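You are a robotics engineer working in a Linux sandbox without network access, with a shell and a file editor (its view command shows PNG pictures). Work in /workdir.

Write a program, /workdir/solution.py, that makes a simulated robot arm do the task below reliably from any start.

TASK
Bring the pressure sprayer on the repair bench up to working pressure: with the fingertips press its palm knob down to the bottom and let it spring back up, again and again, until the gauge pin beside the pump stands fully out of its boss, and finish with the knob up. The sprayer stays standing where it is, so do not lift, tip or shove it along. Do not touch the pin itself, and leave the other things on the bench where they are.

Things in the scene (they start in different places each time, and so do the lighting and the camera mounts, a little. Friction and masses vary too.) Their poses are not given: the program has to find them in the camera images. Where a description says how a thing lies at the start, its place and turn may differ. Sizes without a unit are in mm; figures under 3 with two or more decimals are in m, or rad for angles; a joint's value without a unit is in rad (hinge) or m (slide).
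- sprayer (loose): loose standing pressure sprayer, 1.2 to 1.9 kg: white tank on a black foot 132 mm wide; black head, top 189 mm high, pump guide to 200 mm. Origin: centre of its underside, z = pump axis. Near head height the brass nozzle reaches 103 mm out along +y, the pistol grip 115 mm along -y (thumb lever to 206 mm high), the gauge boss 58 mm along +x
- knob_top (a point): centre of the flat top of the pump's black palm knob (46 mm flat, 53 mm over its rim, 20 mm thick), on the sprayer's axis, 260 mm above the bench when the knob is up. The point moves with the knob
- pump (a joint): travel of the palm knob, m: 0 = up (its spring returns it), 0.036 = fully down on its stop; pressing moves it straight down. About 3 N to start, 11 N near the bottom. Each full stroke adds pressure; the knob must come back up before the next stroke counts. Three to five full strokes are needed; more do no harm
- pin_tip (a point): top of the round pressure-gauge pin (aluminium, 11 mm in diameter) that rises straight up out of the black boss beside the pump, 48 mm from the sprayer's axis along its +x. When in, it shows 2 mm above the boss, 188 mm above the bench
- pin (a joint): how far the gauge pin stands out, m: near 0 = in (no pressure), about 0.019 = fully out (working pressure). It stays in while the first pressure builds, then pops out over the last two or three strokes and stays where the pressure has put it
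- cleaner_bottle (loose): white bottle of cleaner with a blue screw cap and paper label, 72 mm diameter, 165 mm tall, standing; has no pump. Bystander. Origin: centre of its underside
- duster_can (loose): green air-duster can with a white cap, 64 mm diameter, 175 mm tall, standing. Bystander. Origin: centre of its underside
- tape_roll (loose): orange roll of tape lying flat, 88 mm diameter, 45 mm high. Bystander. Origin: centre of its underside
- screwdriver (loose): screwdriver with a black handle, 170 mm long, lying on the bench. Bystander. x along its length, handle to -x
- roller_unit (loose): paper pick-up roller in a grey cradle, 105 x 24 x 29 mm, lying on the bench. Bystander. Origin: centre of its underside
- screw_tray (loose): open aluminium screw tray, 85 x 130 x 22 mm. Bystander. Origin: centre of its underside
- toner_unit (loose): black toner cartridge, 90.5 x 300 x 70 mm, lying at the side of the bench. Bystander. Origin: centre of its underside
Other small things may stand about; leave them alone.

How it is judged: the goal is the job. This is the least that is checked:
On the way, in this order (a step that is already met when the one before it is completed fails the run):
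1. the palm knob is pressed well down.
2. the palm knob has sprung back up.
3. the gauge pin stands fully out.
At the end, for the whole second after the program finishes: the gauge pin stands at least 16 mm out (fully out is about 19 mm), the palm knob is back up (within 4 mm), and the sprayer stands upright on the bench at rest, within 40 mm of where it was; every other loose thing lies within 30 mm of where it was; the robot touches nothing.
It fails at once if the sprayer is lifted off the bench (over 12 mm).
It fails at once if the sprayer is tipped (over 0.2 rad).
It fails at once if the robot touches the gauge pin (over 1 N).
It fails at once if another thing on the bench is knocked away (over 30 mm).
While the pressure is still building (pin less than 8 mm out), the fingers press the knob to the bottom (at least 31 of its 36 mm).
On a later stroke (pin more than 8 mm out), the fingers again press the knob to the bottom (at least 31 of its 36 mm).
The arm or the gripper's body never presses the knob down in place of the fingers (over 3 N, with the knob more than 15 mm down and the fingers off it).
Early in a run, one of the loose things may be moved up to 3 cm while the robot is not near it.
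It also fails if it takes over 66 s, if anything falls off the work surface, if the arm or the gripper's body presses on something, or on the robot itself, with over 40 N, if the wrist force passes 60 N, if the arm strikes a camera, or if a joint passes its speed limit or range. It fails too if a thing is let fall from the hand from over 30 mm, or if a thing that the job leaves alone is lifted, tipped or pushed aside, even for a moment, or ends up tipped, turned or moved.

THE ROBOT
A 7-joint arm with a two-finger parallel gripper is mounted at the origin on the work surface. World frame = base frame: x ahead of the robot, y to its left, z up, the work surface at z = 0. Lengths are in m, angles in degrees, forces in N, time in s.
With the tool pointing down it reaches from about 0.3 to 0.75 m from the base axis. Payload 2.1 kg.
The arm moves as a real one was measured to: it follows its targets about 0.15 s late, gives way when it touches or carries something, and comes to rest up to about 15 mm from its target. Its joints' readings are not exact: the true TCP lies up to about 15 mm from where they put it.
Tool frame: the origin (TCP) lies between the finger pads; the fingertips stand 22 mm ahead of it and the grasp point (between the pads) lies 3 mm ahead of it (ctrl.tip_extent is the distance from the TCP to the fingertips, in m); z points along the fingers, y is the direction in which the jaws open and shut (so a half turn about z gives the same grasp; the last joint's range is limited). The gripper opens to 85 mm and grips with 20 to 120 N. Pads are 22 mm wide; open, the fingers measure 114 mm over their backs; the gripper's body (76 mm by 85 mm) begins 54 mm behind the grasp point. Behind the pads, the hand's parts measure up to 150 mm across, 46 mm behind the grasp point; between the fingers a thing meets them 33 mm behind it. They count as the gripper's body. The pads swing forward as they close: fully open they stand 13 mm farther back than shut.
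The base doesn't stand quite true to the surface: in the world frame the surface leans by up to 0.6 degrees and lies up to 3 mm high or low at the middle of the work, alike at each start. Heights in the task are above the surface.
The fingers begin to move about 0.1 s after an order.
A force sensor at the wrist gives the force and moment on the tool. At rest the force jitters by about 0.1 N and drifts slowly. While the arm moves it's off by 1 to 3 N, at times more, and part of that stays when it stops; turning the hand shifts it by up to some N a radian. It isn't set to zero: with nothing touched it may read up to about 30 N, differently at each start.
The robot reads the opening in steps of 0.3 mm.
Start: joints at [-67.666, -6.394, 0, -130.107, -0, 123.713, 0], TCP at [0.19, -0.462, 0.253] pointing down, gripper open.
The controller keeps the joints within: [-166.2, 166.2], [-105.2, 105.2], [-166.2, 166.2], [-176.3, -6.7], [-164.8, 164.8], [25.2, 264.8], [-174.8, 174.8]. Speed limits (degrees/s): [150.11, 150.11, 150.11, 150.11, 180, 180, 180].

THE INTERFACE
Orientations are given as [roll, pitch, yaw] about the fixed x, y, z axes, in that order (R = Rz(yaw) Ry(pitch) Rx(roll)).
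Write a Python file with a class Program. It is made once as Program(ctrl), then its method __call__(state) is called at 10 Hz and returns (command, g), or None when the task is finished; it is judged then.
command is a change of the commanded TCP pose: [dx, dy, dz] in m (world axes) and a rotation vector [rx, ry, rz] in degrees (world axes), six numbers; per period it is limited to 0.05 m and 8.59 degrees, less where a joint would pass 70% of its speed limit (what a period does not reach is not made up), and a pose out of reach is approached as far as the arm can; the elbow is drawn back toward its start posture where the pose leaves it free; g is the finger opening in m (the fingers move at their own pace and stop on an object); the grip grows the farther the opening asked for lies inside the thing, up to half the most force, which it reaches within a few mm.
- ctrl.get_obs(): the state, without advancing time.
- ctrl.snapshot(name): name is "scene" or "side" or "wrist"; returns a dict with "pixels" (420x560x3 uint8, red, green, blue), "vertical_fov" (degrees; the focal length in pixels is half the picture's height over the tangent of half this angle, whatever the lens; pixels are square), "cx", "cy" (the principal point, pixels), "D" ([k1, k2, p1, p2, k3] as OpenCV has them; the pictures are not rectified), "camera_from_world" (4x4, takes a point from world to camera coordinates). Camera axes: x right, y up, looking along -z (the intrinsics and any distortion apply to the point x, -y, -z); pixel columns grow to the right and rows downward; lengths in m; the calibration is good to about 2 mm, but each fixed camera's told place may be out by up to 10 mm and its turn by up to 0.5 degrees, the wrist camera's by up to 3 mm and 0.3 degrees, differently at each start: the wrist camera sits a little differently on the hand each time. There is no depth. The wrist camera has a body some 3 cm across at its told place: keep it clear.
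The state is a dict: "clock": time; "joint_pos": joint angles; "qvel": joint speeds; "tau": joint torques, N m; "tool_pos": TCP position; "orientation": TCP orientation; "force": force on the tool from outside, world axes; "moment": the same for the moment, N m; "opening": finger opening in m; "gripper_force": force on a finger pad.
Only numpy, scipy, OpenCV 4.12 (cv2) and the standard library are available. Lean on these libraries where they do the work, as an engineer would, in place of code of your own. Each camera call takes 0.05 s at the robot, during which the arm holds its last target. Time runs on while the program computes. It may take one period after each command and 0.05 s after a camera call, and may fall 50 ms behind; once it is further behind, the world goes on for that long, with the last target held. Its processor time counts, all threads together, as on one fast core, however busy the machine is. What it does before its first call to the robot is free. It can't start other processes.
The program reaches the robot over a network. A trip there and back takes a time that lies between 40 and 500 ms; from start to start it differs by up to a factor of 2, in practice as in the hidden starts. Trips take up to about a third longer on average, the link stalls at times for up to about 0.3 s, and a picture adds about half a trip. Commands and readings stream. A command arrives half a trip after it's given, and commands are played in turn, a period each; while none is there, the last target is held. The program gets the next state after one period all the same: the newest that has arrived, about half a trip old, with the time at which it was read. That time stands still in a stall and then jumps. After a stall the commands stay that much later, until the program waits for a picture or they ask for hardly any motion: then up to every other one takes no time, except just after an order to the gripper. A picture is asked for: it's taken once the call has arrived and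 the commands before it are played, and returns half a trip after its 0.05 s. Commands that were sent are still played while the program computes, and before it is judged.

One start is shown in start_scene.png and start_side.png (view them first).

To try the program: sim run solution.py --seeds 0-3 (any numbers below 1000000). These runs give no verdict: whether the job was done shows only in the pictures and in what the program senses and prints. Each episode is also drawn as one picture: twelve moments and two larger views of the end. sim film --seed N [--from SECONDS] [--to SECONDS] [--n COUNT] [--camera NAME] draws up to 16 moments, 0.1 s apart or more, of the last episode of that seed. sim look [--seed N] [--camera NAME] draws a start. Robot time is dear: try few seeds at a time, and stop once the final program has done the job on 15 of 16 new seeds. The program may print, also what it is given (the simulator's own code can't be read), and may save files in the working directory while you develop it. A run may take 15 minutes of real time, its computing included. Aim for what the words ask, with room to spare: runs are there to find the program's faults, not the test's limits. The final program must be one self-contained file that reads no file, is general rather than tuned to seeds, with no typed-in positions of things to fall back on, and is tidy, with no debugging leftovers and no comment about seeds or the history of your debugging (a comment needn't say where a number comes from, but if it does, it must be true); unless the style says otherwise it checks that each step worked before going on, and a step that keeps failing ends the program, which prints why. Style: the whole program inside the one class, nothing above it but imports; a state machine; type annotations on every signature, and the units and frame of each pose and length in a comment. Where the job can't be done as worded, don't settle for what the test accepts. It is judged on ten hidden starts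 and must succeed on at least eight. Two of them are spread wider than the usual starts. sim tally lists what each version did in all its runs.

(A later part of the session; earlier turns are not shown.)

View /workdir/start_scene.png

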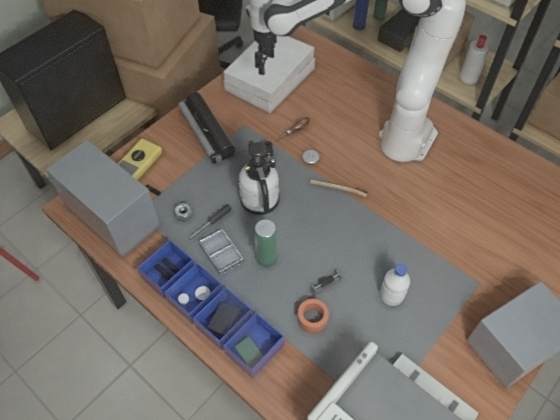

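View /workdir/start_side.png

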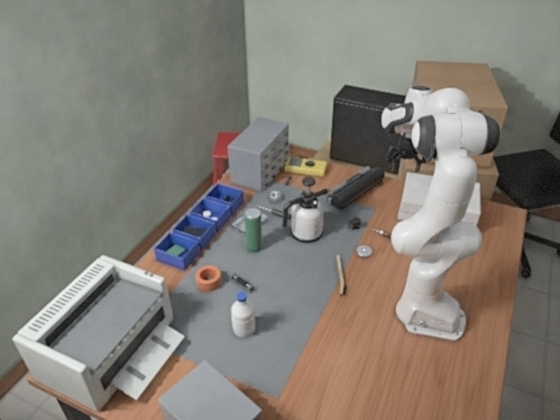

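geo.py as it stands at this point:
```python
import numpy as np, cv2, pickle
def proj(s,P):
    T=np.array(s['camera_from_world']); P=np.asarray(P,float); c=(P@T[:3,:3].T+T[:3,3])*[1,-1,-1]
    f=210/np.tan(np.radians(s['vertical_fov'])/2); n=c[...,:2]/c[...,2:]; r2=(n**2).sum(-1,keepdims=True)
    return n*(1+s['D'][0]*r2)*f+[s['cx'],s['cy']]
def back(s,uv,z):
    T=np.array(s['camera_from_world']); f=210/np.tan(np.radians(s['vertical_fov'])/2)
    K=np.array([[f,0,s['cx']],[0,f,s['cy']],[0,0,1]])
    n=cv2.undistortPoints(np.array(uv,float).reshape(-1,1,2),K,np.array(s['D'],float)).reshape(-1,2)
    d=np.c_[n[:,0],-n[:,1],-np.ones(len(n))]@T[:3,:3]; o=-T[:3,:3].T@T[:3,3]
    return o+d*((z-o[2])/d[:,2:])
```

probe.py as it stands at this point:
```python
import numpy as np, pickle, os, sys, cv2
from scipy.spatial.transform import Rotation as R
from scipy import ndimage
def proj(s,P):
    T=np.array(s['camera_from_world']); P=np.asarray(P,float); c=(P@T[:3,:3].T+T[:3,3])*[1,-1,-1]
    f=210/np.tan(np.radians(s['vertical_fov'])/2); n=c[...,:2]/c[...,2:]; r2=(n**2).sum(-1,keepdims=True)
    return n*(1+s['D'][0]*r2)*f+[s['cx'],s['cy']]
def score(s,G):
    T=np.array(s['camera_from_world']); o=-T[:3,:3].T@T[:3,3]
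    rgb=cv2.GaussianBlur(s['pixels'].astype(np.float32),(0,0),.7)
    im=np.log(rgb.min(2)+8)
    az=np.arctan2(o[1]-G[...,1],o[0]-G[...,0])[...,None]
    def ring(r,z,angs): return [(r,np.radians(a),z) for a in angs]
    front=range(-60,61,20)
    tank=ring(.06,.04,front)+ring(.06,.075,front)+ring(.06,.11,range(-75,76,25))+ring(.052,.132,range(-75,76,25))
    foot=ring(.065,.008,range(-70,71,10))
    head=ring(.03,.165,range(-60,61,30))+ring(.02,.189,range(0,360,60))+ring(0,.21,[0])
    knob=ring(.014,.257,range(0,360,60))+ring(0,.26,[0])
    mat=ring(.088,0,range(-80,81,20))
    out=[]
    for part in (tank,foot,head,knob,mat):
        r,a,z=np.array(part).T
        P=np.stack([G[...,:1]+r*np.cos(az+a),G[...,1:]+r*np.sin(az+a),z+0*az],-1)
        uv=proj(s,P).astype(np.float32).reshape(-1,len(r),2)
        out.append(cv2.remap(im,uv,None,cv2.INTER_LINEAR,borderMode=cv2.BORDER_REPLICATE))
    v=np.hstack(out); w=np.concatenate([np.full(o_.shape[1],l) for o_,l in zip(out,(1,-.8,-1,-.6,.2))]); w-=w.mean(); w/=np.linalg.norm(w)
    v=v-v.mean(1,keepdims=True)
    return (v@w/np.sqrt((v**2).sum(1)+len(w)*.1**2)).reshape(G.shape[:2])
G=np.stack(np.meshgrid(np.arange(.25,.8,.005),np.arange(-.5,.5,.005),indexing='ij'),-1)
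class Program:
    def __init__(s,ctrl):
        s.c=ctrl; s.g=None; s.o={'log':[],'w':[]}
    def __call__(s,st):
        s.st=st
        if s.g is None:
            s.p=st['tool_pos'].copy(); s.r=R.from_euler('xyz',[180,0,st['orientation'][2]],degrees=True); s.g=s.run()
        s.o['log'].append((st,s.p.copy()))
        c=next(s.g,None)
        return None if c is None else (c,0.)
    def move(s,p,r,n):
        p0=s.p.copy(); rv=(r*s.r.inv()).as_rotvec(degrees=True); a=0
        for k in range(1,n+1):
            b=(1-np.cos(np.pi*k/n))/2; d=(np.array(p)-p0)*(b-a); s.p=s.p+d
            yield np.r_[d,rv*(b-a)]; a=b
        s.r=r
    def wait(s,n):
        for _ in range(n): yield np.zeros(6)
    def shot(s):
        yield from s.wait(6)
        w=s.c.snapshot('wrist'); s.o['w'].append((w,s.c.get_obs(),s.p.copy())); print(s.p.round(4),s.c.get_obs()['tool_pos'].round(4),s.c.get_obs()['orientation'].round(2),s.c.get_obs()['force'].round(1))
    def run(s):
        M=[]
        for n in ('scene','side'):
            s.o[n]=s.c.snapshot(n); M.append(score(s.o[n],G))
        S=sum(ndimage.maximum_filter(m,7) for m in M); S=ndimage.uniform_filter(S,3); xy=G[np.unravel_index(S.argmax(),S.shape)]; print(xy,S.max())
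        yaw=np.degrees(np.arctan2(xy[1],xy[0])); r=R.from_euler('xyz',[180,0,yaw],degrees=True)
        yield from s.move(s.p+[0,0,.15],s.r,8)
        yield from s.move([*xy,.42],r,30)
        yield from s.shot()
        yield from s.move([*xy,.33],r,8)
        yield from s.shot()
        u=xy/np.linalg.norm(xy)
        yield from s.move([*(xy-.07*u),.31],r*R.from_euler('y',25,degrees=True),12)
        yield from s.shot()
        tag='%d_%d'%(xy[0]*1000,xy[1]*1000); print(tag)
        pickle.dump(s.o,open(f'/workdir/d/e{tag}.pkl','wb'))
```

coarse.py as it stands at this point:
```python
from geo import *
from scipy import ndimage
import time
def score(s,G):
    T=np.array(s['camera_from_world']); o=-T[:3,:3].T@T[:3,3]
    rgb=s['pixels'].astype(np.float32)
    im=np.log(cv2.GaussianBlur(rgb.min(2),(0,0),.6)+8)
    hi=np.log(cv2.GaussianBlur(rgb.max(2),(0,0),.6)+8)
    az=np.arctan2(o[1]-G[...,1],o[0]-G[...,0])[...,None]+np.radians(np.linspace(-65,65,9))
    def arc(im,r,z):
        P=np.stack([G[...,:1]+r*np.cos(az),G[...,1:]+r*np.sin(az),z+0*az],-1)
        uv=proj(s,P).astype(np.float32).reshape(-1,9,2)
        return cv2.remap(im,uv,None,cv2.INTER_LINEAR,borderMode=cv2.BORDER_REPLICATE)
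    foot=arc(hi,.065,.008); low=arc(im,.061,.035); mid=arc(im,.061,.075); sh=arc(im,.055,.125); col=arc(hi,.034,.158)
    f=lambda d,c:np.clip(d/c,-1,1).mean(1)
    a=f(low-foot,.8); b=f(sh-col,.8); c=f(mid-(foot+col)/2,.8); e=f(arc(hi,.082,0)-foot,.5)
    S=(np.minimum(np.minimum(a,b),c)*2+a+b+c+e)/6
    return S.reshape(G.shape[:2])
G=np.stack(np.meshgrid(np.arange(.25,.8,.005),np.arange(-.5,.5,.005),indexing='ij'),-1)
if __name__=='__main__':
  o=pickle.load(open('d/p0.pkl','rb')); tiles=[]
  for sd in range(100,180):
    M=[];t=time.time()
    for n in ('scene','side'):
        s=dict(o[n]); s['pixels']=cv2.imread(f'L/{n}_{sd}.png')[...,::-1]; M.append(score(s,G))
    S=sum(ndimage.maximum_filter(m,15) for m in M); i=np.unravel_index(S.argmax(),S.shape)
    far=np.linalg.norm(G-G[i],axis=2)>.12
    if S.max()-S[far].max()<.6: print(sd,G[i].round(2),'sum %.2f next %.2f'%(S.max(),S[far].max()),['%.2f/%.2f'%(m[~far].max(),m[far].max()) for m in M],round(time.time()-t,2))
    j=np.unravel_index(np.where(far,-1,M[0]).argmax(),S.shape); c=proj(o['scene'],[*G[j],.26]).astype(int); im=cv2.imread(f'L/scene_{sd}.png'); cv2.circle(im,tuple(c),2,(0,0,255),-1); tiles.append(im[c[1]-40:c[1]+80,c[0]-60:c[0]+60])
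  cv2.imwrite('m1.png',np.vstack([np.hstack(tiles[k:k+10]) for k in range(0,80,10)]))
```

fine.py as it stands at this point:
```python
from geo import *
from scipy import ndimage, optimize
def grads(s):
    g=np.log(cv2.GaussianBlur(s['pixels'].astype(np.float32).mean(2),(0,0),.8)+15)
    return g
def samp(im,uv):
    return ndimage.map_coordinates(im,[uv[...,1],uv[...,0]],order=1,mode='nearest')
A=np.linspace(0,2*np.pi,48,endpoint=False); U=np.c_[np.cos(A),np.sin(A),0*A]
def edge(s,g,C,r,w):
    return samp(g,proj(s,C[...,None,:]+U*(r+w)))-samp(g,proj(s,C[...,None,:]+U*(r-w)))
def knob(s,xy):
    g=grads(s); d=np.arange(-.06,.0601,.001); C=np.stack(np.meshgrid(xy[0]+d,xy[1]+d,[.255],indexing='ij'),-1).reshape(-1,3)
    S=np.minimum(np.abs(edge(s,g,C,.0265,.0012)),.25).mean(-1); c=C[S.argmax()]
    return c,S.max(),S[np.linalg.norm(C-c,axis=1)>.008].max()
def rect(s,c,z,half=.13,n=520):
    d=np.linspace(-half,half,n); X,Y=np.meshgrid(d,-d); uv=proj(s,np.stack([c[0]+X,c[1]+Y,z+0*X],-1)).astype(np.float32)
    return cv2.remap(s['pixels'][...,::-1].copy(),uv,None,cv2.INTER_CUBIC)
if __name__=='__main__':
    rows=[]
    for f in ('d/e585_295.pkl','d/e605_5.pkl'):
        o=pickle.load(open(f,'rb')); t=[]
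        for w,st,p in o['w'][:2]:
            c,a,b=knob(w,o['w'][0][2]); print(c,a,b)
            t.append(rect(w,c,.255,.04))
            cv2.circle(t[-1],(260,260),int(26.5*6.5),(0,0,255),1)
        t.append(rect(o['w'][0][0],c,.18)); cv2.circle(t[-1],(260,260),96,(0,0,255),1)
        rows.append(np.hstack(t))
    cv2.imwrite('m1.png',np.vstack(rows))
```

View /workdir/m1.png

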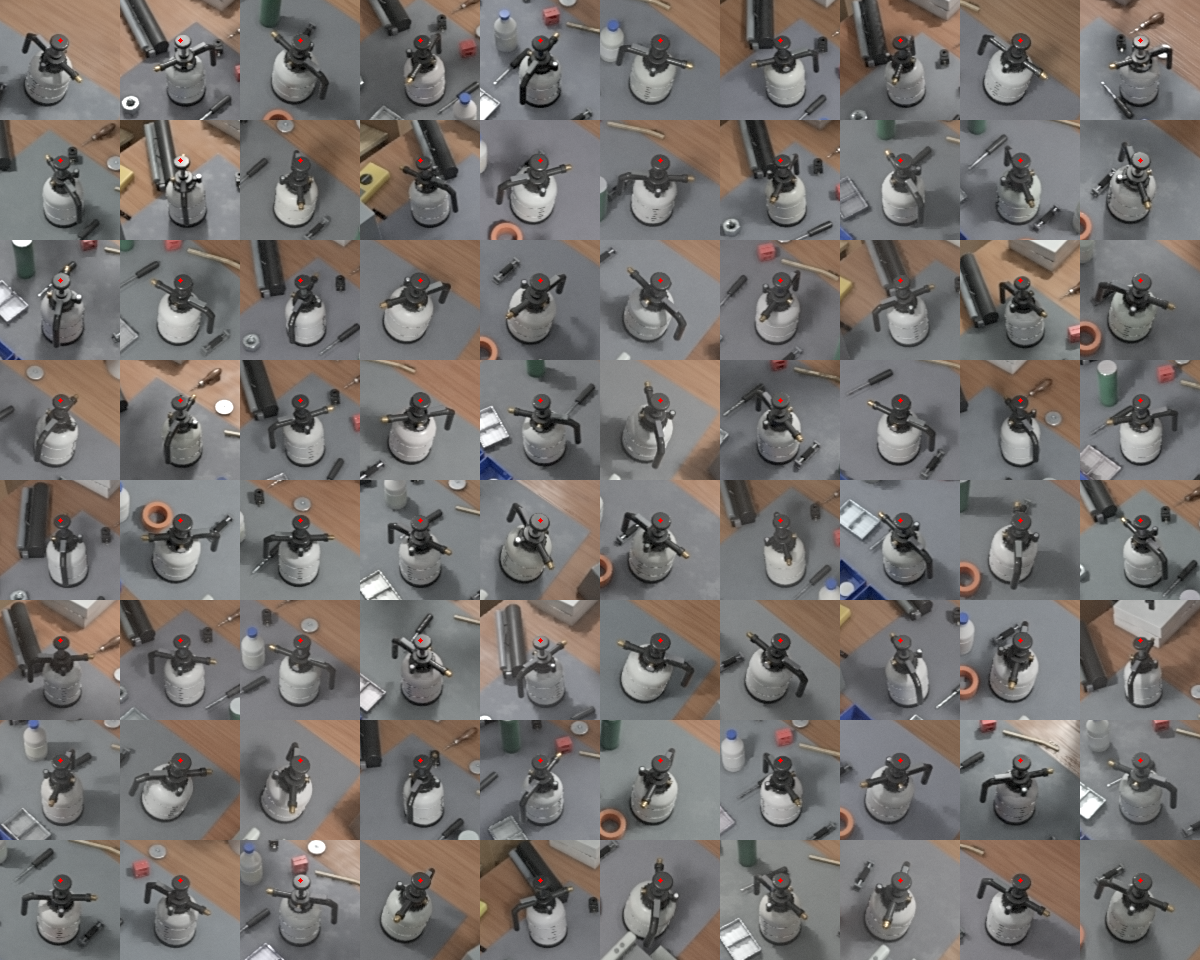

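```bash
cd /workdir; python3 - <<'E'
import re
src=open('probe.py').read()
head="import numpy as np, pickle, os, sys, cv2\nfrom scipy.spatial.transform import Rotation as R\nfrom scipy import ndimage\n"
g=open('geo.py').read().split('\n',1)[1]
c=open('coarse.py').read().split('import time\n')[1].split("if __name__")[0]
f=open('fine.py').read().split('optimize\n')[1].split("def rect")[0]
cls=src[src.index('class Program'):src.index("        yield from s.move(s.p+[0,0,.15]")].replace("(c,0.)","(c,s.open)").replace("s.g=None;","s.g=None; s.open=.085;")
open('probe2.py','w').write(head+g+c+f+'''
def yawf(s,c):
    g=grads(s); a=np.radians(np.arange(0,360,2.)); ex=np.c_[np.cos(a),np.sin(a),0*a][:,None]; ey=np.c_[-np.sin(a),np.cos(a),0*a][:,None]
    px=s['pixels'].astype(np.float32); br=(np.minimum(px[...,0],px[...,1]*1.2)-px[...,2])/(px.mean(2)+20)
    def at(im,x,ys,z=.175): return samp(im,proj(s,np.r_[c[:2],z]+ex*x+ey*np.array(ys)[None,:,None]))
    ys=np.linspace(.05,.08,7); yg=-np.linspace(.08,.105,6)
    n=np.clip(np.minimum(at(g,.017,ys),at(g,-.017,ys))-at(g,0,ys),-.3,.3).mean(1)
    gr=np.clip(np.minimum(at(g,.017,yg),at(g,-.017,yg))-at(g,0,yg),-.3,.3).mean(1)
    b=(at(br,0,[.092,.096,.1])-at(br,0,[.08,.07,-.096])).mean(1)
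    S=n+gr+b; i=S.argmax(); print('yaw',i*2,n[i],gr[i],b[i]); return i*2.
'''+cls+'''        yield from s.move(s.p+[0,0,.15],s.r,8)
        yield from s.move([*xy,.42],r,26)
        yield from s.shot()
        c,a,b=knob(s.o['w'][-1][0],xy); print(c,a,b); sy=yawf(s.o['w'][-1][0],c)
        yaw+=(sy+90-yaw+90)%180-90; r=R.from_euler('xyz',[180,0,yaw],degrees=True)
        yield from s.move([*c[:2],.34],r,14)
        yield from s.shot()
        c,a,b=knob(s.o['w'][-1][0],c); print(c,a,b)
        yield from s.move([*c[:2],.305],r,5)
        yield from s.shot()
        c,a,b=knob(s.o['w'][-1][0],c); print(c,a,b)
        s.open=0.
        home=np.r_[s.p[:2]+c[:2]-s.st['tool_pos'][:2],.305]
        yield from s.move(home,r,5)
        yield from s.shot()
        f0=s.st['force'].copy()
        for k in range(5):
            yield from s.move(home-[0,0,.015],r,3)
            while s.p[2]>.2 and s.st['force'][2]-f0[2]<17:
                v=.002 if k==0 or s.p[2]<.25 else .005
                s.p[2]-=v; yield np.array([0,0,-v,0,0,0])
            yield from s.wait(4)
            yield from s.move(home,r,8)
            yield from s.shot()
        s.open=.085
        yield from s.move(home-r.apply([.05,0,0]),r,8)
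        yield from s.shot()
        tag='%d_%d'%(xy[0]*1000,xy[1]*1000); print(tag)
        pickle.dump(s.o,open(f'/workdir/d/f{tag}.pkl','wb'))
''')
E
sim run probe2.py --seeds 1,111
```

```text
seed 1: ran (36.02 s, 0.66 s of it while the program computed)
  peaks (forces smoothed over 0.04 s; joint_speed as a share of its limit): {'wrist_N': 23.41, 'joint_speed': 0.39}
  printed:
    [0.575 0.295] 1.8188632
    [0.575 0.295 0.42 ] [0.5789 0.2936 0.4168] [179.49  -1.04  26.49] [ 1.  -2.3 -2.1]
    [0.596 0.287 0.255] 0.17893039 0.14603265
    yaw 314 0.19867131 0.2685847 0.3006666
    [0.596 0.287 0.34 ] [0.5947 0.2827 0.3385] [179.82   1.17  43.31] [ 0.5 -2.5 -2. ]
    [0.594 0.292 0.255] 0.2188573 0.16629966
    [0.594 0.292 0.305] [0.5931 0.2879 0.3029] [179.77   1.2   43.34] [ 0.6 -2.3 -1.9]
    [0.594 0.293 0.255] 0.2281323 0.14179187
    [0.595  0.2973 0.305 ] [0.5922 0.292  0.3021] [179.67   1.1   43.32] [ 0.7 -2.4 -2. ]
    [0.595  0.2973 0.305 ] [0.5971 0.2942 0.3037] [179.02  -0.89  43.31] [ 0.6 -2.5 -2.2]
    [0.595  0.2973 0.305 ] [0.597  0.2942 0.304 ] [179.03  -0.89  43.31] [ 0.8 -2.4 -2.3]
    [0.595  0.2973 0.305 ] [0.5969 0.2942 0.3041] [179.04  -0.9   43.31] [ 0.6 -2.5 -2.1]
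    [0.595  0.2973 0.305 ] [0.5969 0.2942 0.3041] [179.04  -0.9   43.31] [ 0.9 -2.5 -2.3]
    [0.595  0.2973 0.305 ] [0.5969 0.2941 0.3041] [179.04  -0.9   43.31] [ 0.5 -2.4 -1.9]
    [0.559  0.2626 0.305 ] [0.5591 0.2592 0.3045] [179.41   1.54  43.36] [ 0.6 -2.4 -1.6]
    575_295
seed 111: ran (36.8 s, 0.68 s of it while the program computed)
  peaks (forces smoothed over 0.04 s; joint_speed as a share of its limit): {'wrist_N': 23.3, 'joint_speed': 0.47}
  printed:
    [ 0.555 -0.375] 1.6900902
    [ 0.555 -0.375  0.42 ] [ 0.5571 -0.3767  0.4188] [-179.77   -1.02  -34.38] [ 2.6 -2.8  0.4]
    [ 0.546 -0.386  0.255] 0.2161286 0.15675102
    yaw 136 0.10710945 0.20735218 0.34792042
    [ 0.546 -0.386  0.34 ] [ 0.5481 -0.3869  0.3385] [-1.7855e+02 -1.5000e-01  4.4540e+01] [ 2.3 -2.6  0.4]
    [ 0.547 -0.381  0.255] 0.22266233 0.13310301
    [ 0.547 -0.381  0.305] [ 0.5482 -0.3833  0.3034] [-178.75    0.61   44.69] [ 2.1 -2.7  0.3]
    [ 0.548 -0.38   0.255] 0.22909535 0.13809824
    [ 0.5466 -0.3774  0.305 ] [ 0.5477 -0.3799  0.3033] [-178.69    0.68   44.68] [ 1.9 -2.7  0.7]
    [ 0.5466 -0.3774  0.305 ] [ 0.5477 -0.3805  0.3032] [178.99   0.34  44.62] [ 1.9 -2.8  0.3]
    [ 0.5466 -0.3774  0.305 ] [ 0.548  -0.3807  0.3031] [179.01   0.34  44.62] [ 2.2 -2.9  0.3]
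    [ 0.5466 -0.3774  0.305 ] [ 0.5477 -0.3804  0.3036] [179.     0.33  44.62] [ 2.2 -2.6  0.2]
    [ 0.5466 -0.3774  0.305 ] [ 0.548  -0.3806  0.3034] [179.02   0.33  44.63] [ 2.4 -2.7  0.8]
    [ 0.5466 -0.3774  0.305 ] [ 0.5478 -0.3805  0.3033] [179.     0.33  44.63] [ 2.2 -2.7  0.4]
    [ 0.5119 -0.4134  0.305 ] [ 0.5167 -0.42    0.3028] [179.26   0.77  44.6 ] [ 2.2 -2.6  0.5]
    555_-374
seed 1 drawn, picture: /workdir/pics/film_7_1.png
seed 111 drawn, picture: /workdir/pics/film_7_111.png
2 run
```

```bash
cd /workdir; python3 -c "
from geo import *
import glob
for k,f in enumerate(sorted(glob.glob('d/f*'))):
    o=pickle.load(open(f,'rb')); I=[w[0]['pixels'][...,::-1] for w in o['w']]
    cv2.imwrite(f'm{k+1}.png',np.vstack([np.hstack([I[j] for j in r]) for r in ((0,1,2),(3,5,6),(7,8,9))]))
    f0=o['w'][3][1]['force']
    if k==1:
      for st,p in o['log']:
        if 11<st['clock']<22: print('%.2f'%st['clock'],(p*1000).round(1),(st['tool_pos']*1000).round(1),(st['force']-f0).round(1),st['orientation'].round(1))
"; python3 -c "import matplotlib"
```

View /workdir/m1.png

View /workdir/m2.png

```text
11.05 [595.  297.3 280. ] [592.6 292.1 287.8] [-1.  -0.2  2.7] [179.7   1.3  43.3]
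11.14 [595.  297.3 278. ] [592.6 292.1 287.5] [-1.  -0.4  2.8] [179.7   1.3  43.3]
11.24 [595.  297.3 276. ] [592.6 292.1 286.4] [-1.  -0.1  3.2] [179.7   1.3  43.3]
11.35 [595.  297.3 274. ] [592.5 292.2 284.5] [-0.6  0.1  3.7] [179.7   1.2  43.3]
11.45 [595.  297.3 272. ] [592.5 292.2 283.2] [-1.2 -0.7  5.3] [179.7   1.2  43.3]
11.55 [595.  297.3 270. ] [592.5 292.2 282.5] [-1.3 -0.7  6.4] [179.7   1.2  43.3]
11.65 [595.  297.3 268. ] [592.5 292.2 281.7] [-1.5 -0.9  6.5] [179.7   1.1  43.3]
11.74 [595.  297.3 266. ] [592.5 292.2 280.4] [-1.1 -0.7  6.8] [179.7   1.1  43.3]
11.85 [595.  297.3 264. ] [592.4 292.2 278.6] [-1.6 -0.7  7.4] [179.6   1.   43.3]
11.93 [595.  297.3 262. ] [592.4 292.2 277.2] [-1.  -0.6  7.5] [179.6   1.   43.3]
12.05 [595.  297.3 260. ] [592.4 292.2 275.4] [-0.9 -0.6  7.4] [179.6   0.9  43.3]
12.15 [595.  297.3 258. ] [592.3 292.2 273.8] [-1.1 -0.3  7.5] [179.6   0.9  43.3]
12.23 [595.  297.3 256. ] [592.3 292.2 272.6] [-1.3  0.1  8.1] [179.6   0.8  43.3]
12.35 [595.  297.3 254. ] [592.3 292.3 270.6] [-0.9 -0.5  8.1] [179.6   0.8  43.3]
12.45 [595.  297.3 252. ] [592.3 292.3 268.9] [-1.1 -0.3  8.8] [179.6   0.8  43.3]
12.53 [595.  297.3 250. ] [592.3 292.3 267.4] [-1.3 -0.4  9. ] [179.6   0.8  43.3]
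12.65 [595.  297.3 248. ] [592.3 292.3 265.4] [-1.2 -0.1  9.4] [179.6   0.8  43.3]
12.73 [595.  297.3 246. ] [592.3 292.4 264. ] [-1.5 -0.5  9.6] [179.6   0.8  43.3]
12.82 [595.  297.3 244. ] [592.3 292.4 262.4] [-1.4 -0.2  9.6] [179.6   0.8  43.3]
12.94 [595.  297.3 242. ] [592.3 292.4 260.4] [-1.  -0.1  9.9] [179.6   0.7  43.3]
13.05 [595.  297.3 240. ] [592.2 292.4 258.6] [-1.6 -0.3 10.3] [179.6   0.7  43.3]
13.15 [595.  297.3 238. ] [592.2 292.4 256.9] [-1.6 -0.2 10.5] [179.6   0.7  43.3]
13.25 [595.  297.3 236. ] [592.2 292.5 255.1] [-1.1  0.  10.7] [179.6   0.7  43.3]
13.34 [595.  297.3 234. ] [592.2 292.5 253.6] [-1.2 -0.4 10.7] [179.6   0.7  43.3]
13.44 [595.  297.3 232. ] [592.3 292.5 252. ] [-3.7 -1.6 18. ] [179.6   0.7  43.3]
13.54 [595.  297.3 232. ] [592.3 292.5 252. ] [-3.4 -1.2 15.7] [179.6   0.7  43.3]
13.64 [595.  297.3 232. ] [592.2 292.5 251.9] [-3.1 -1.2 16.7] [179.6   0.7  43.3]
13.73 [595.  297.3 232. ] [592.2 292.5 251.9] [-3.2 -1.2 17.5] [179.6   0.7  43.3]
13.85 [595.  297.3 232. ] [592.2 292.5 251.9] [-3.2 -1.2 17.6] [179.6   0.7  43.3]
13.93 [595.  297.3 234.8] [592.2 292.5 251.9] [-3.2 -1.2 17.9] [179.6   0.7  43.3]
14.04 [595.  297.3 242.7] [592.2 292.5 251.9] [-3.2 -1.2 18.1] [179.6   0.7  43.3]
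14.15 [595.  297.3 254.5] [592.2 292.5 251.9] [-3.2 -1.3 18.1] [179.6   0.7  43.3]
14.25 [595.  297.3 268.5] [592.2 292.5 252.1] [-2.3 -0.7 13.1] [179.6   0.7  43.3]
14.35 [595.  297.3 282.5] [592.5 292.6 253. ] [-4.1 -1.7  8.3] [179.6   0.6  43.3]
14.45 [595.  297.3 294.3] [593.  292.8 257.3] [-5.8 -1.4  4.9] [179.5   0.3  43.3]
14.53 [595.  297.3 302.2] [593.  292.7 265.9] [-4.9 -1.4  3.6] [1.794e+02 1.000e-01 4.330e+01]
14.64 [595.  297.3 305. ] [593.6 292.9 281.7] [-2.5 -0.8  3.2] [179.2  -0.3  43.3]
14.75 [595.  297.3 305. ] [596.1 293.9 295.6] [ 0.3 -0.   0.3] [179.   -0.9  43.3]
14.84 [595.  297.3 305. ] [597.6 294.5 301.6] [0.1 0.4 0.9] [179.   -1.1  43.3]
14.95 [595.  297.3 305. ] [597.6 294.4 303.8] [-0.3  0.   0.1] [179.   -1.   43.3]
15.05 [595.  297.3 305. ] [597.2 294.3 303.7] [-0.3  0.1 -0.1] [179.   -0.9  43.3]
15.14 [595.  297.3 305. ] [597.1 294.2 303.7] [-0.1 -0.1  0. ] [179.   -0.9  43.3]
15.25 [595.  297.3 305. ] [597.1 294.2 303.7] [-0.1  0.  -0.3] [179.   -0.9  43.3]
15.60 [595.  297.3 301.2] [597.1 294.2 303.7] [-0.1 -0.1 -0.2] [179.   -0.9  43.3]
15.70 [595.  297.3 293.8] [597.  294.2 303.7] [-0.1 -0.2 -0.3] [179.   -0.9  43.3]
15.81 [595.  297.3 290. ] [597.  294.2 303.6] [-0.   0.1 -0. ] [179.   -0.9  43.3]
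15.90 [595.  297.3 285. ] [597.  294.2 302.6] [-0.2 -0.   0. ] [179.1  -0.8  43.3]
16.01 [595.  297.3 280. ] [596.3 293.9 297.5] [ 0.2 -0.6  0.3] [179.2  -0.4  43.3]
16.09 [595.  297.3 275. ] [595.5 293.5 292.1] [-0.5 -0.5 -0.5] [1.793e+02 1.000e-01 4.330e+01]
16.21 [595.  297.3 270. ] [594.9 293.2 286.5] [0.8 0.8 2.4] [179.5   0.6  43.3]
16.31 [595.  297.3 265. ] [594.9 293.3 284.8] [1.  0.9 3.6] [179.5   0.7  43.3]
16.40 [595.  297.3 260. ] [594.9 293.3 282.4] [0.9 0.7 4.3] [179.5   0.6  43.3]
16.49 [595.  297.3 255. ] [594.9 293.3 278.5] [0.5 0.5 4.9] [179.5   0.6  43.3]
16.60 [595.  297.3 250. ] [594.9 293.4 274.4] [0.2 0.3 7.4] [179.5   0.6  43.3]
16.71 [595.  297.3 248. ] [594.8 293.4 271.2] [0.2 0.3 8.3] [179.5   0.5  43.4]
16.80 [595.  297.3 246. ] [594.8 293.4 267.7] [0.2 0.4 8.9] [179.5   0.4  43.4]
16.88 [595.  297.3 244. ] [594.8 293.5 263.9] [0.3 0.2 9.2] [179.5   0.4  43.4]
17.01 [595.  297.3 242. ] [594.8 293.6 259.9] [0.  0.1 9.6] [179.5   0.4  43.4]
17.10 [595.  297.3 240. ] [594.8 293.6 258.6] [-0.1  0.4  9.8] [179.5   0.4  43.4]
17.21 [595.  297.3 238. ] [594.8 293.6 257.5] [-0.2  0.7 10. ] [179.5   0.3  43.4]
17.31 [595.  297.3 236. ] [594.7 293.6 256.1] [ 0.3  0.2 10.1] [179.5   0.3  43.4]
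17.41 [595.  297.3 234. ] [594.7 293.6 254.2] [-0.2  0.  10.4] [179.5   0.3  43.4]
17.51 [595.  297.3 232. ] [594.7 293.6 252.4] [ 0.   0.2 10.6] [179.5   0.3  43.4]
17.61 [595.  297.3 230. ] [594.8 293.7 252. ] [-2.4 -0.8 14.4] [179.5   0.3  43.4]
17.69 [595.  297.3 228. ] [594.7 293.6 252. ] [-1.8 -0.5 15.7] [179.5   0.3  43.4]
17.81 [595.  297.3 226. ] [594.7 293.6 251.9] [-1.9 -0.6 18.1] [179.5   0.3  43.4]
17.91 [595.  297.3 226. ] [594.7 293.6 251.8] [-2.3 -0.9 20. ] [179.5   0.3  43.4]
18.00 [595.  297.3 226. ] [594.7 293.6 251.7] [-2.8 -1.  21.9] [179.5   0.3  43.4]
18.10 [595.  297.3 226. ] [594.7 293.6 251.7] [-3.  -1.3 23. ] [179.5   0.3  43.4]
18.21 [595.  297.3 226. ] [594.7 293.6 251.7] [-3.2 -1.2 22.8] [179.5   0.3  43.4]
18.31 [595.  297.3 229. ] [594.7 293.6 251.7] [-3.1 -1.4 23. ] [179.5   0.3  43.4]
18.40 [595.  297.3 237.6] [594.7 293.6 251.7] [-3.  -1.3 22.9] [179.5   0.3  43.4]
18.51 [595.  297.3 250.4] [594.7 293.6 251.7] [-3.2 -1.3 22.6] [179.5   0.3  43.4]
18.61 [595.  297.3 265.5] [594.7 293.6 251.9] [-2.1 -0.7 17.5] [179.5   0.2  43.4]
18.71 [595.  297.3 280.6] [594.8 293.7 252.3] [-0.6 -0.2  9.7] [179.4   0.2  43.4]
18.80 [595.  297.3 293.4] [595.1 293.8 254.3] [-4.  -1.7  6.3] [179.4   0.   43.4]
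18.91 [595.  297.3 302. ] [595.  293.7 263.1] [-3.6 -2.1  3.8] [179.3  -0.2  43.4]
19.01 [595.  297.3 305. ] [594.9 293.4 278. ] [-2.6 -0.9  2.5] [179.2  -0.4  43.3]
19.11 [595.  297.3 305. ] [595.8 293.7 292.8] [-0.4 -0.1  0.2] [179.1  -0.7  43.3]
19.21 [595.  297.3 305. ] [597.4 294.4 301.6] [-0.1 -0.2  0.8] [179.   -1.1  43.3]
19.31 [595.  297.3 305. ] [597.6 294.4 304.2] [ 0.4 -0.   0.1] [179.   -1.   43.3]
19.41 [595.  297.3 305. ] [597.1 294.3 304.1] [ 0.2 -0.1 -0.4] [179.   -0.9  43.3]
19.51 [595.  297.3 305. ] [597.  294.2 304. ] [ 0.2 -0.  -0.2] [179.   -0.9  43.3]
19.61 [595.  297.3 305. ] [597.  294.2 304. ] [ 0.  -0.  -0.2] [179.   -0.9  43.3]
19.96 [595.  297.3 301.2] [597.  294.2 304. ] [-0.  -0.  -0.2] [179.   -0.9  43.3]
20.08 [595.  297.3 293.8] [597.  294.2 304. ] [ 0.  -0.1 -0.3] [179.   -0.9  43.3]
20.18 [595.  297.3 290. ] [597.  294.2 303.7] [-0.2  0.1  0.3] [179.   -0.9  43.3]
20.28 [595.  297.3 285. ] [596.7 294.1 300.7] [-0.3  0.4  0.6] [179.1  -0.6  43.3]
20.38 [595.  297.3 280. ] [595.9 293.7 295.2] [ 0.3 -0.2  0.1] [ 1.793e+02 -1.000e-01  4.330e+01]
20.48 [595.  297.3 275. ] [594.8 293.2 288.6] [0.4 0.1 1.5] [179.5   0.5  43.3]
20.58 [595.  297.3 270. ] [594.9 293.3 285.8] [0.8 0.  3.1] [179.5   0.6  43.3]
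20.68 [595.  297.3 265. ] [594.8 293.3 283.9] [0.7 0.2 4.4] [179.5   0.7  43.3]
20.77 [595.  297.3 260. ] [594.8 293.3 280.9] [0.9 0.6 4.4] [179.5   0.6  43.3]
20.88 [595.  297.3 255. ] [594.9 293.4 276.9] [-0.3 -0.5  6.7] [179.5   0.6  43.3]
20.98 [595.  297.3 250. ] [594.8 293.4 274.4] [0.3 0.2 8. ] [179.5   0.6  43.3]
21.08 [595.  297.3 248. ] [594.8 293.4 271.1] [ 0.1 -0.1  8.4] [179.5   0.5  43.4]
21.18 [595.  297.3 246. ] [594.7 293.5 266.7] [0.1 0.4 8.4] [179.5   0.4  43.4]
21.28 [595.  297.3 244. ] [594.8 293.5 262.3] [0.3 0.4 8.9] [179.5   0.4  43.4]
21.38 [595.  297.3 242. ] [594.8 293.6 259.6] [-0.1 -0.1  9.6] [179.5   0.4  43.4]
21.48 [595.  297.3 240. ] [594.7 293.6 258.5] [-0.2  0.3 10. ] [179.5   0.4  43.4]
21.58 [595.  297.3 238. ] [594.7 293.6 257.4] [ 0.   0.2 10.4] [179.5   0.3  43.4]
21.68 [595.  297.3 236. ] [594.7 293.6 256. ] [-0.   0.3 10.7] [179.5   0.3  43.4]
21.77 [595.  297.3 234. ] [594.7 293.6 254.2] [ 0.3  0.2 10.8] [179.5   0.3  43.4]
21.88 [595.  297.3 232. ] [594.7 293.6 252.1] [-0.5 -0.  12.6] [179.5   0.3  43.4]
21.98 [595.  297.3 230. ] [594.7 293.7 252. ] [-2.4 -0.9 15.6] [179.5   0.3  43.4]
Traceback (most recent call last):
  File "<string>", line 1, in <module>
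    import matplotlib
ModuleNotFoundError: No module named 'matplotlib'
```

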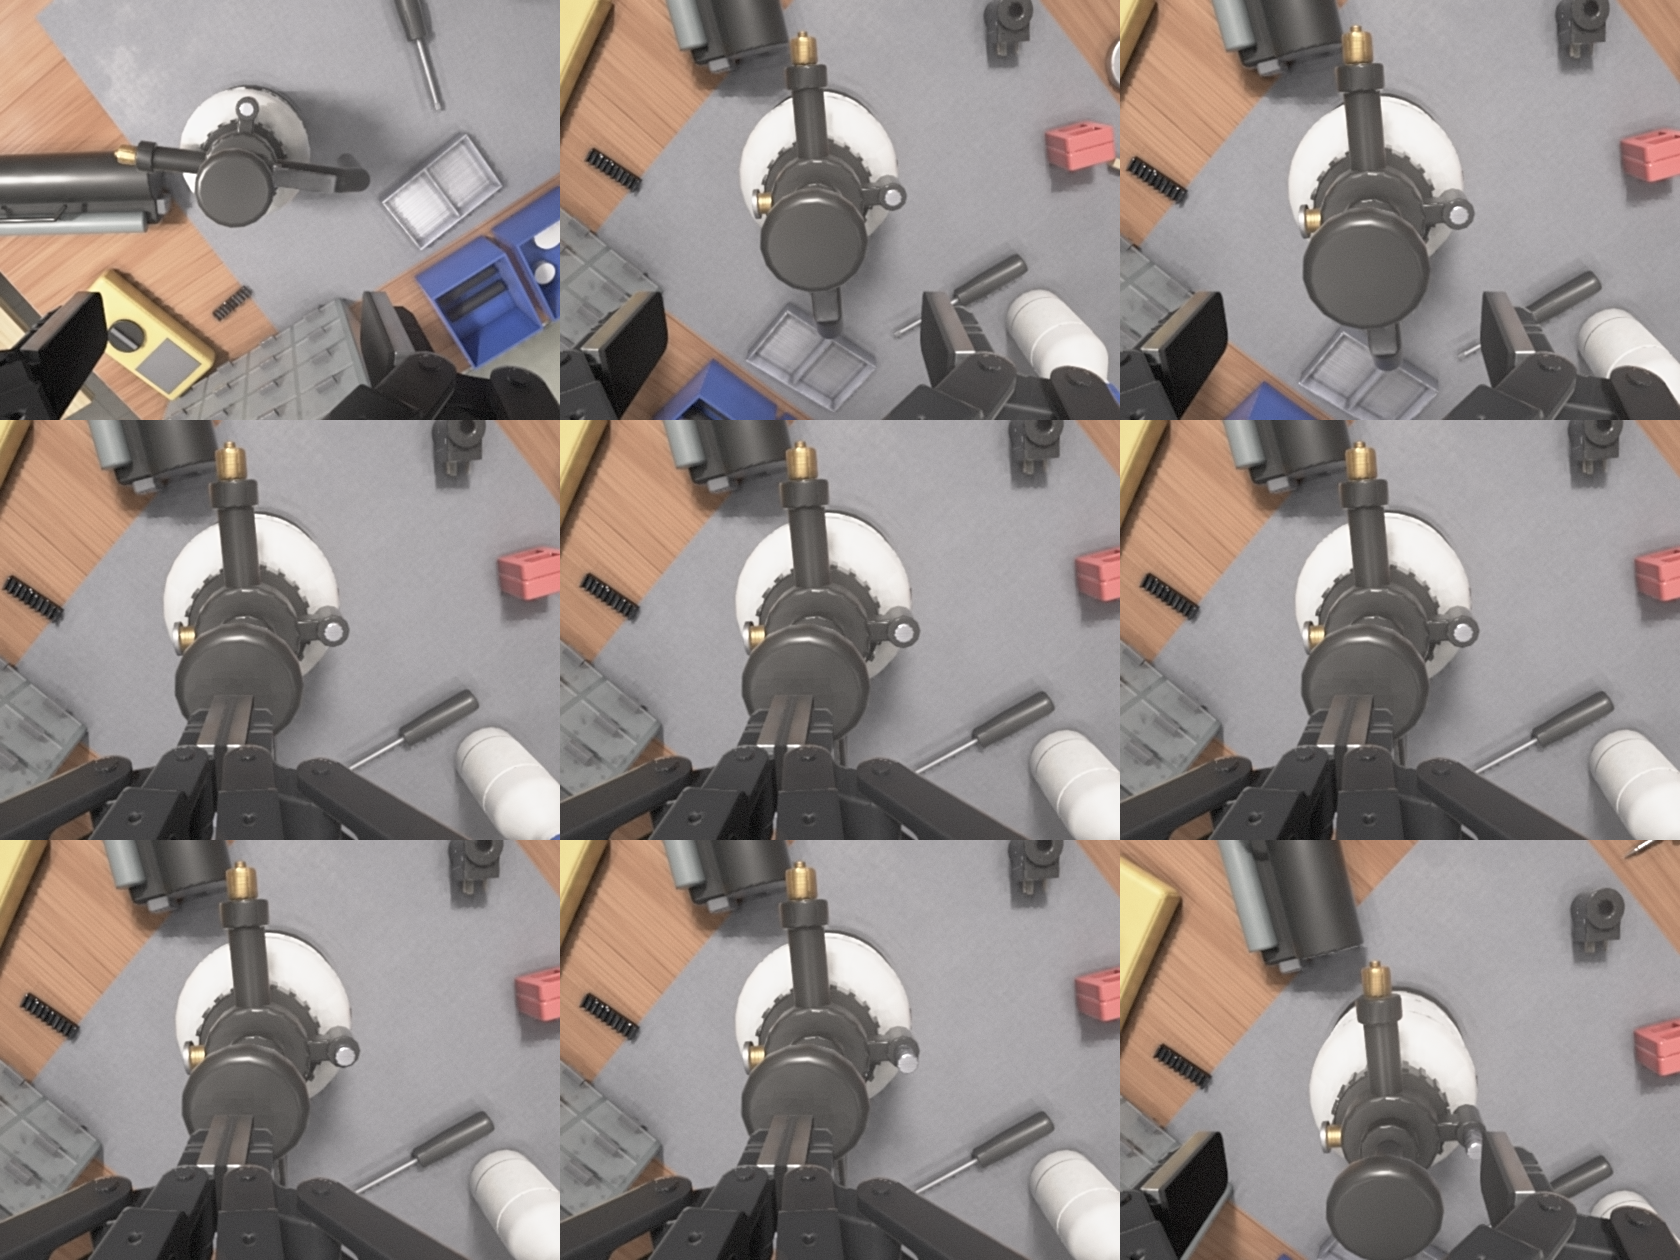

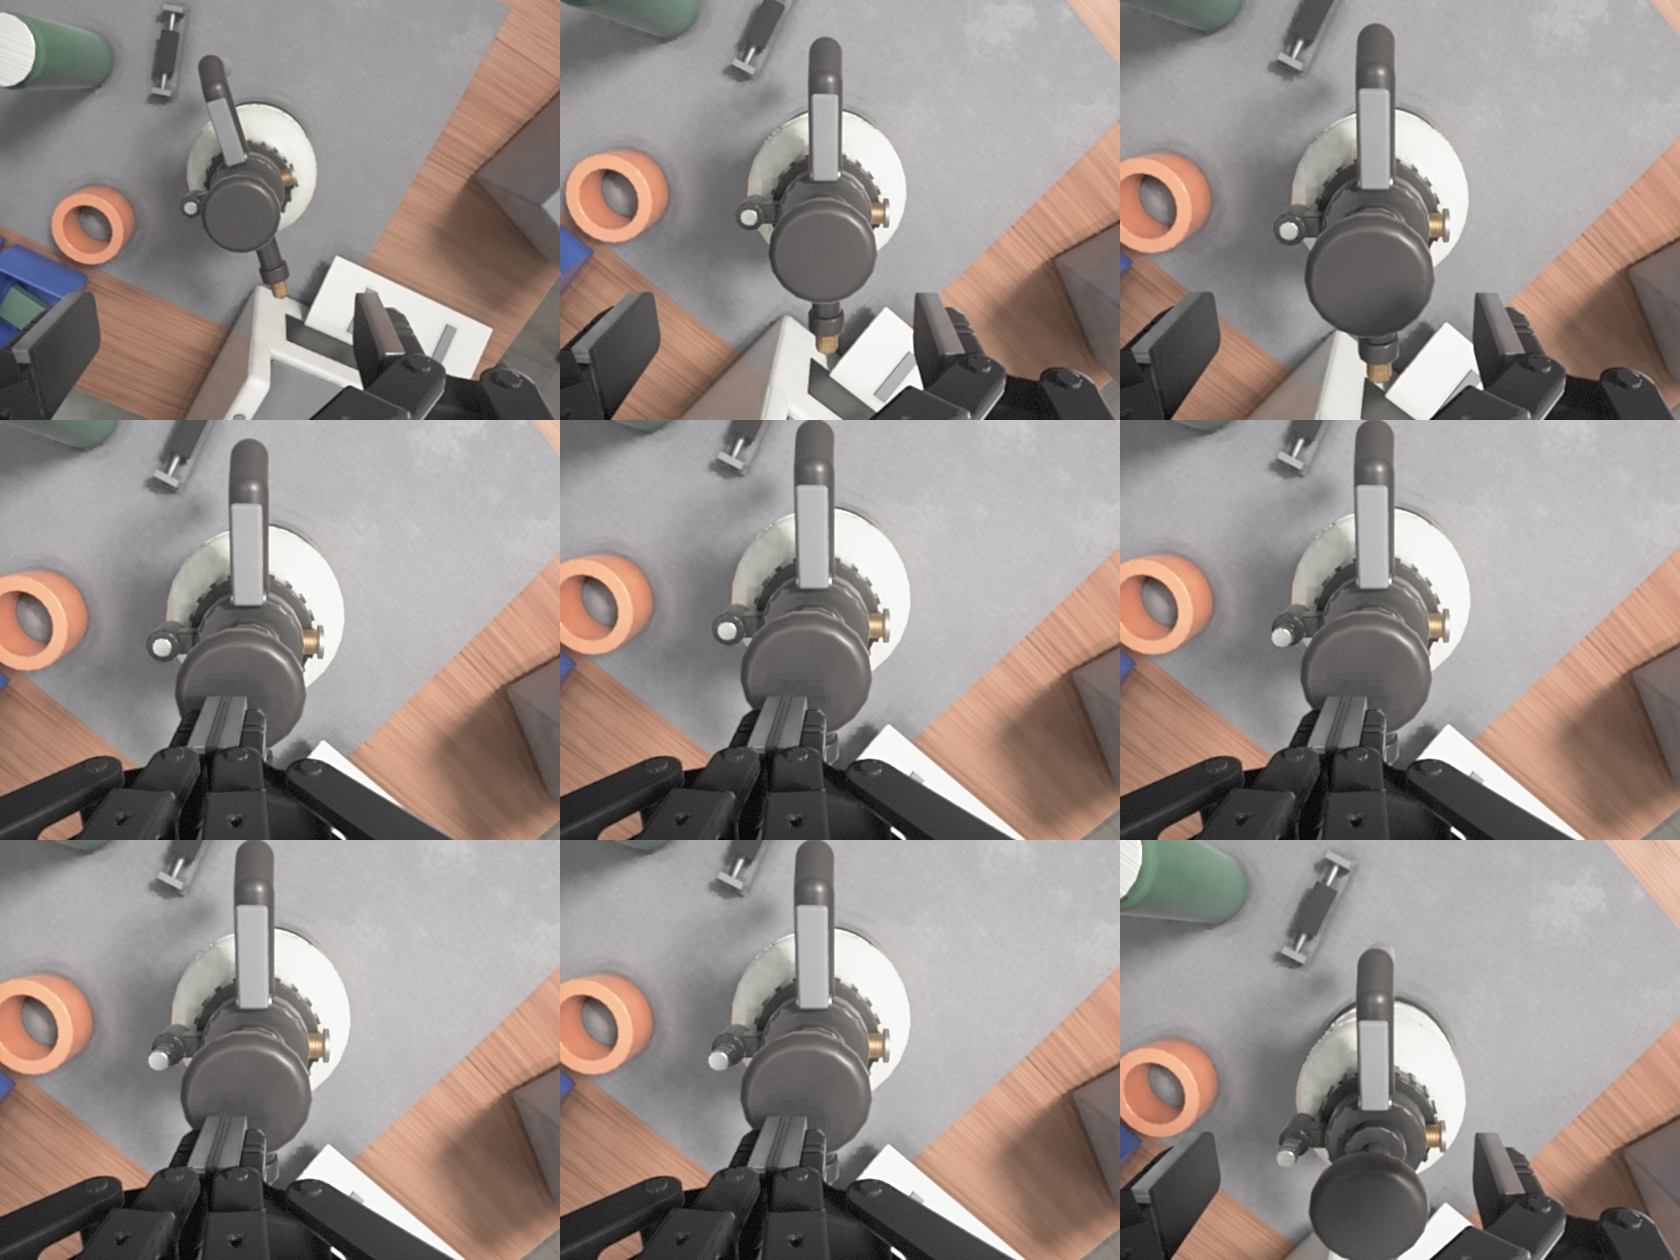

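```bash
cd /workdir; python3 -c "
from geo import *
import glob
rows=[]
for f,c in zip(sorted(glob.glob('d/f*')),((342,215),(163,215))):
    o=pickle.load(open(f,'rb')); I=[w[0]['pixels'][...,::-1] for w in o['w']]
    rows.append(np.hstack([cv2.resize(i[c[1]-35:c[1]+35,c[0]-28:c[0]+28],None,fx=5,fy=5,interpolation=cv2.INTER_CUBIC) for i in I[3:9]]))
cv2.imwrite('m1.png',np.vstack(rows))
o=pickle.load(open(sorted(glob.glob('d/f*'))[0],'rb'));f0=o['w'][3][1]['force']
for st,p in o['log']:
    if 10<st['clock']<15.5: print('%.2f'%st['clock'],(p*1000).round(1),(st['tool_pos']*1000).round(1),(st['force']-f0).round(1),st['orientation'].round(1))
"
```

View /workdir/m1.png

```text
10.01 [ 546.6 -377.4  305. ] [ 547.7 -379.9  303.5] [ 0.2 -0.  -0.2] [-178.7    0.7   44.7]
10.12 [ 546.6 -377.4  305. ] [ 547.7 -379.9  303.4] [ 0.2 -0.1 -0.2] [-178.7    0.7   44.7]
10.52 [ 546.6 -377.4  301.2] [ 547.7 -379.9  303.4] [ 0.2  0.  -0.2] [-178.7    0.7   44.7]
10.62 [ 546.6 -377.4  293.8] [ 547.7 -379.9  303.4] [ 0.1  0.  -0.1] [-178.7    0.7   44.7]
10.71 [ 546.6 -377.4  290. ] [ 547.7 -379.9  302.6] [ 0.5 -0.1  0.4] [-178.7    0.7   44.7]
10.81 [ 546.6 -377.4  288. ] [ 547.4 -379.7  298.8] [ 0.  -0.1  0.6] [-178.7    0.7   44.7]
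10.91 [ 546.6 -377.4  286. ] [ 546.6 -379.2  292.4] [0.1 0.1 0.1] [-178.6    0.7   44.7]
11.01 [ 546.6 -377.4  284. ] [ 546.1 -378.9  287.7] [ 0.2  0.1 -1. ] [-178.6    0.7   44.7]
11.11 [ 546.6 -377.4  282. ] [ 546.1 -378.9  285.8] [-0.6  0.6  2.3] [-178.7    0.7   44.7]
11.21 [ 546.6 -377.4  280. ] [ 546.1 -378.9  285.8] [-0.6  0.7  2.9] [-178.7    0.7   44.7]
11.28 [ 546.6 -377.4  278. ] [ 546.  -378.9  285.5] [-0.5  0.5  2.9] [-178.7    0.7   44.7]
11.40 [ 546.6 -377.4  276. ] [ 546.  -378.9  284. ] [-0.7  0.3  3. ] [-178.7    0.7   44.7]
11.51 [ 546.6 -377.4  274. ] [ 546.  -378.8  282.2] [-0.2  0.3  3.1] [-178.7    0.7   44.7]
11.60 [ 546.6 -377.4  272. ] [ 546.  -378.8  280.6] [-0.2  0.3  4. ] [-178.8    0.7   44.7]
11.72 [ 546.6 -377.4  270. ] [ 546.  -378.8  278.8] [-0.7  0.5  4.3] [-178.8    0.7   44.7]
11.81 [ 546.6 -377.4  268. ] [ 546.  -378.8  277.8] [-0.8  0.8  5.7] [-178.9    0.7   44.7]
11.91 [ 546.6 -377.4  266. ] [ 546.  -378.8  277.1] [-0.9  0.6  6.5] [-178.9    0.7   44.7]
12.01 [ 546.6 -377.4  264. ] [ 546.  -378.7  276.2] [-0.8  0.5  6.9] [-178.9    0.7   44.7]
12.10 [ 546.6 -377.4  262. ] [ 546.  -378.7  274.9] [-0.7  0.9  7. ] [-179.     0.7   44.7]
12.20 [ 546.6 -377.4  260. ] [ 546.  -378.7  273.4] [-0.8  1.4  7.2] [-179.     0.7   44.7]
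12.30 [ 546.6 -377.4  258. ] [ 546.  -378.6  271.8] [-0.4  0.9  7.5] [-179.1    0.6   44.7]
12.41 [ 546.6 -377.4  256. ] [ 546.  -378.6  270.1] [-0.6  0.7  7.8] [-179.1    0.6   44.7]
12.51 [ 546.6 -377.4  254. ] [ 545.9 -378.6  268.6] [-0.3  1.   8.3] [-179.2    0.6   44.7]
12.58 [ 546.6 -377.4  252. ] [ 545.9 -378.5  267.4] [-0.3  0.4  7.8] [-179.2    0.6   44.7]
12.71 [ 546.6 -377.4  250. ] [ 545.9 -378.5  265.5] [-0.2  0.7  8.8] [-179.3    0.6   44.7]
12.81 [ 546.6 -377.4  248. ] [ 545.9 -378.5  264. ] [-0.1  0.4  8.8] [-179.3    0.6   44.7]
12.91 [ 546.6 -377.4  246. ] [ 545.9 -378.4  262.5] [ 0.  -0.1  8.9] [-179.4    0.6   44.7]
12.99 [ 546.6 -377.4  244. ] [ 545.9 -378.4  261.2] [0.2 0.5 9.2] [-179.4    0.6   44.7]
13.11 [ 546.6 -377.4  242. ] [ 545.9 -378.4  259.5] [0.5 0.7 9.3] [-179.5    0.6   44.7]
13.20 [ 546.6 -377.4  240. ] [ 545.8 -378.3  258.1] [0.5 0.4 9.5] [-179.6    0.5   44.7]
13.31 [ 546.6 -377.4  238. ] [ 545.8 -378.3  256.5] [ 0.5  0.4 10. ] [-179.6    0.5   44.7]
13.40 [ 546.6 -377.4  236. ] [ 545.8 -378.2  255.1] [ 0.4  0.5 10.2] [-179.7    0.5   44.7]
13.51 [ 546.6 -377.4  234. ] [ 545.8 -378.2  253.2] [ 0.3  0.5 10.3] [-179.7    0.5   44.7]
13.58 [ 546.6 -377.4  232. ] [ 545.8 -378.2  251.9] [ 0.8  0.7 10.8] [-179.7    0.5   44.7]
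13.72 [ 546.6 -377.4  230. ] [ 545.9 -378.2  249.5] [ 0.1  0.9 11.5] [-179.7    0.5   44.7]
13.79 [ 546.6 -377.4  228. ] [ 545.9 -378.2  249.4] [-1.4  1.9 14.2] [-179.7    0.5   44.7]
13.92 [ 546.6 -377.4  226. ] [ 545.9 -378.2  249.3] [-1.2  1.6 16.2] [-179.7    0.5   44.7]
14.00 [ 546.6 -377.4  224. ] [ 545.8 -378.2  249.2] [-1.1  1.8 17.6] [-179.7    0.5   44.7]
14.10 [ 546.6 -377.4  224. ] [ 545.8 -378.2  249.2] [-1.7  2.1 19.6] [-179.7    0.5   44.7]
14.22 [ 546.6 -377.4  224. ] [ 545.8 -378.2  249.1] [-2.3  2.4 21.9] [-179.7    0.5   44.7]
14.31 [ 546.6 -377.4  224. ] [ 545.8 -378.2  249. ] [-2.4  2.4 22.4] [-179.7    0.5   44.7]
14.41 [ 546.6 -377.4  224. ] [ 545.8 -378.2  249. ] [-2.3  2.6 22.7] [-179.7    0.5   44.7]
14.49 [ 546.6 -377.4  227.1] [ 545.8 -378.2  249. ] [-2.5  2.5 22.8] [-179.7    0.5   44.7]
14.61 [ 546.6 -377.4  235.9] [ 545.8 -378.2  249. ] [-2.4  2.5 22.8] [-179.7    0.5   44.7]
14.71 [ 546.6 -377.4  249. ] [ 545.8 -378.2  249.1] [-2.3  2.5 21.7] [-179.7    0.5   44.7]
14.80 [ 546.6 -377.4  264.5] [ 545.9 -378.2  249.3] [-1.2  1.9 16.5] [-179.7    0.5   44.7]
14.91 [ 546.6 -377.4  280. ] [ 546.  -378.3  249.9] [-0.4  1.4  8.6] [-179.8    0.5   44.7]
15.02 [ 546.6 -377.4  293.1] [ 546.3 -378.5  253.8] [-3.   3.1  5. ] [180.    0.4  44.7]
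15.07 [ 546.6 -377.4  301.9] [ 546.2 -378.5  258.3] [-2.2  2.2  4.1] [179.9   0.4  44.7]
15.07 [ 546.6 -377.4  305. ] [ 546.2 -378.5  258.3] [-2.2  2.2  4.1] [179.9   0.4  44.7]
15.31 [ 546.6 -377.4  305. ] [ 547.6 -380.1  294.2] [0.3 0.1 0.6] [178.9   0.3  44.6]
15.41 [ 546.6 -377.4  305. ] [ 548.3 -380.9  301.6] [ 0.4 -0.   0.4] [178.8   0.3  44.6]
```

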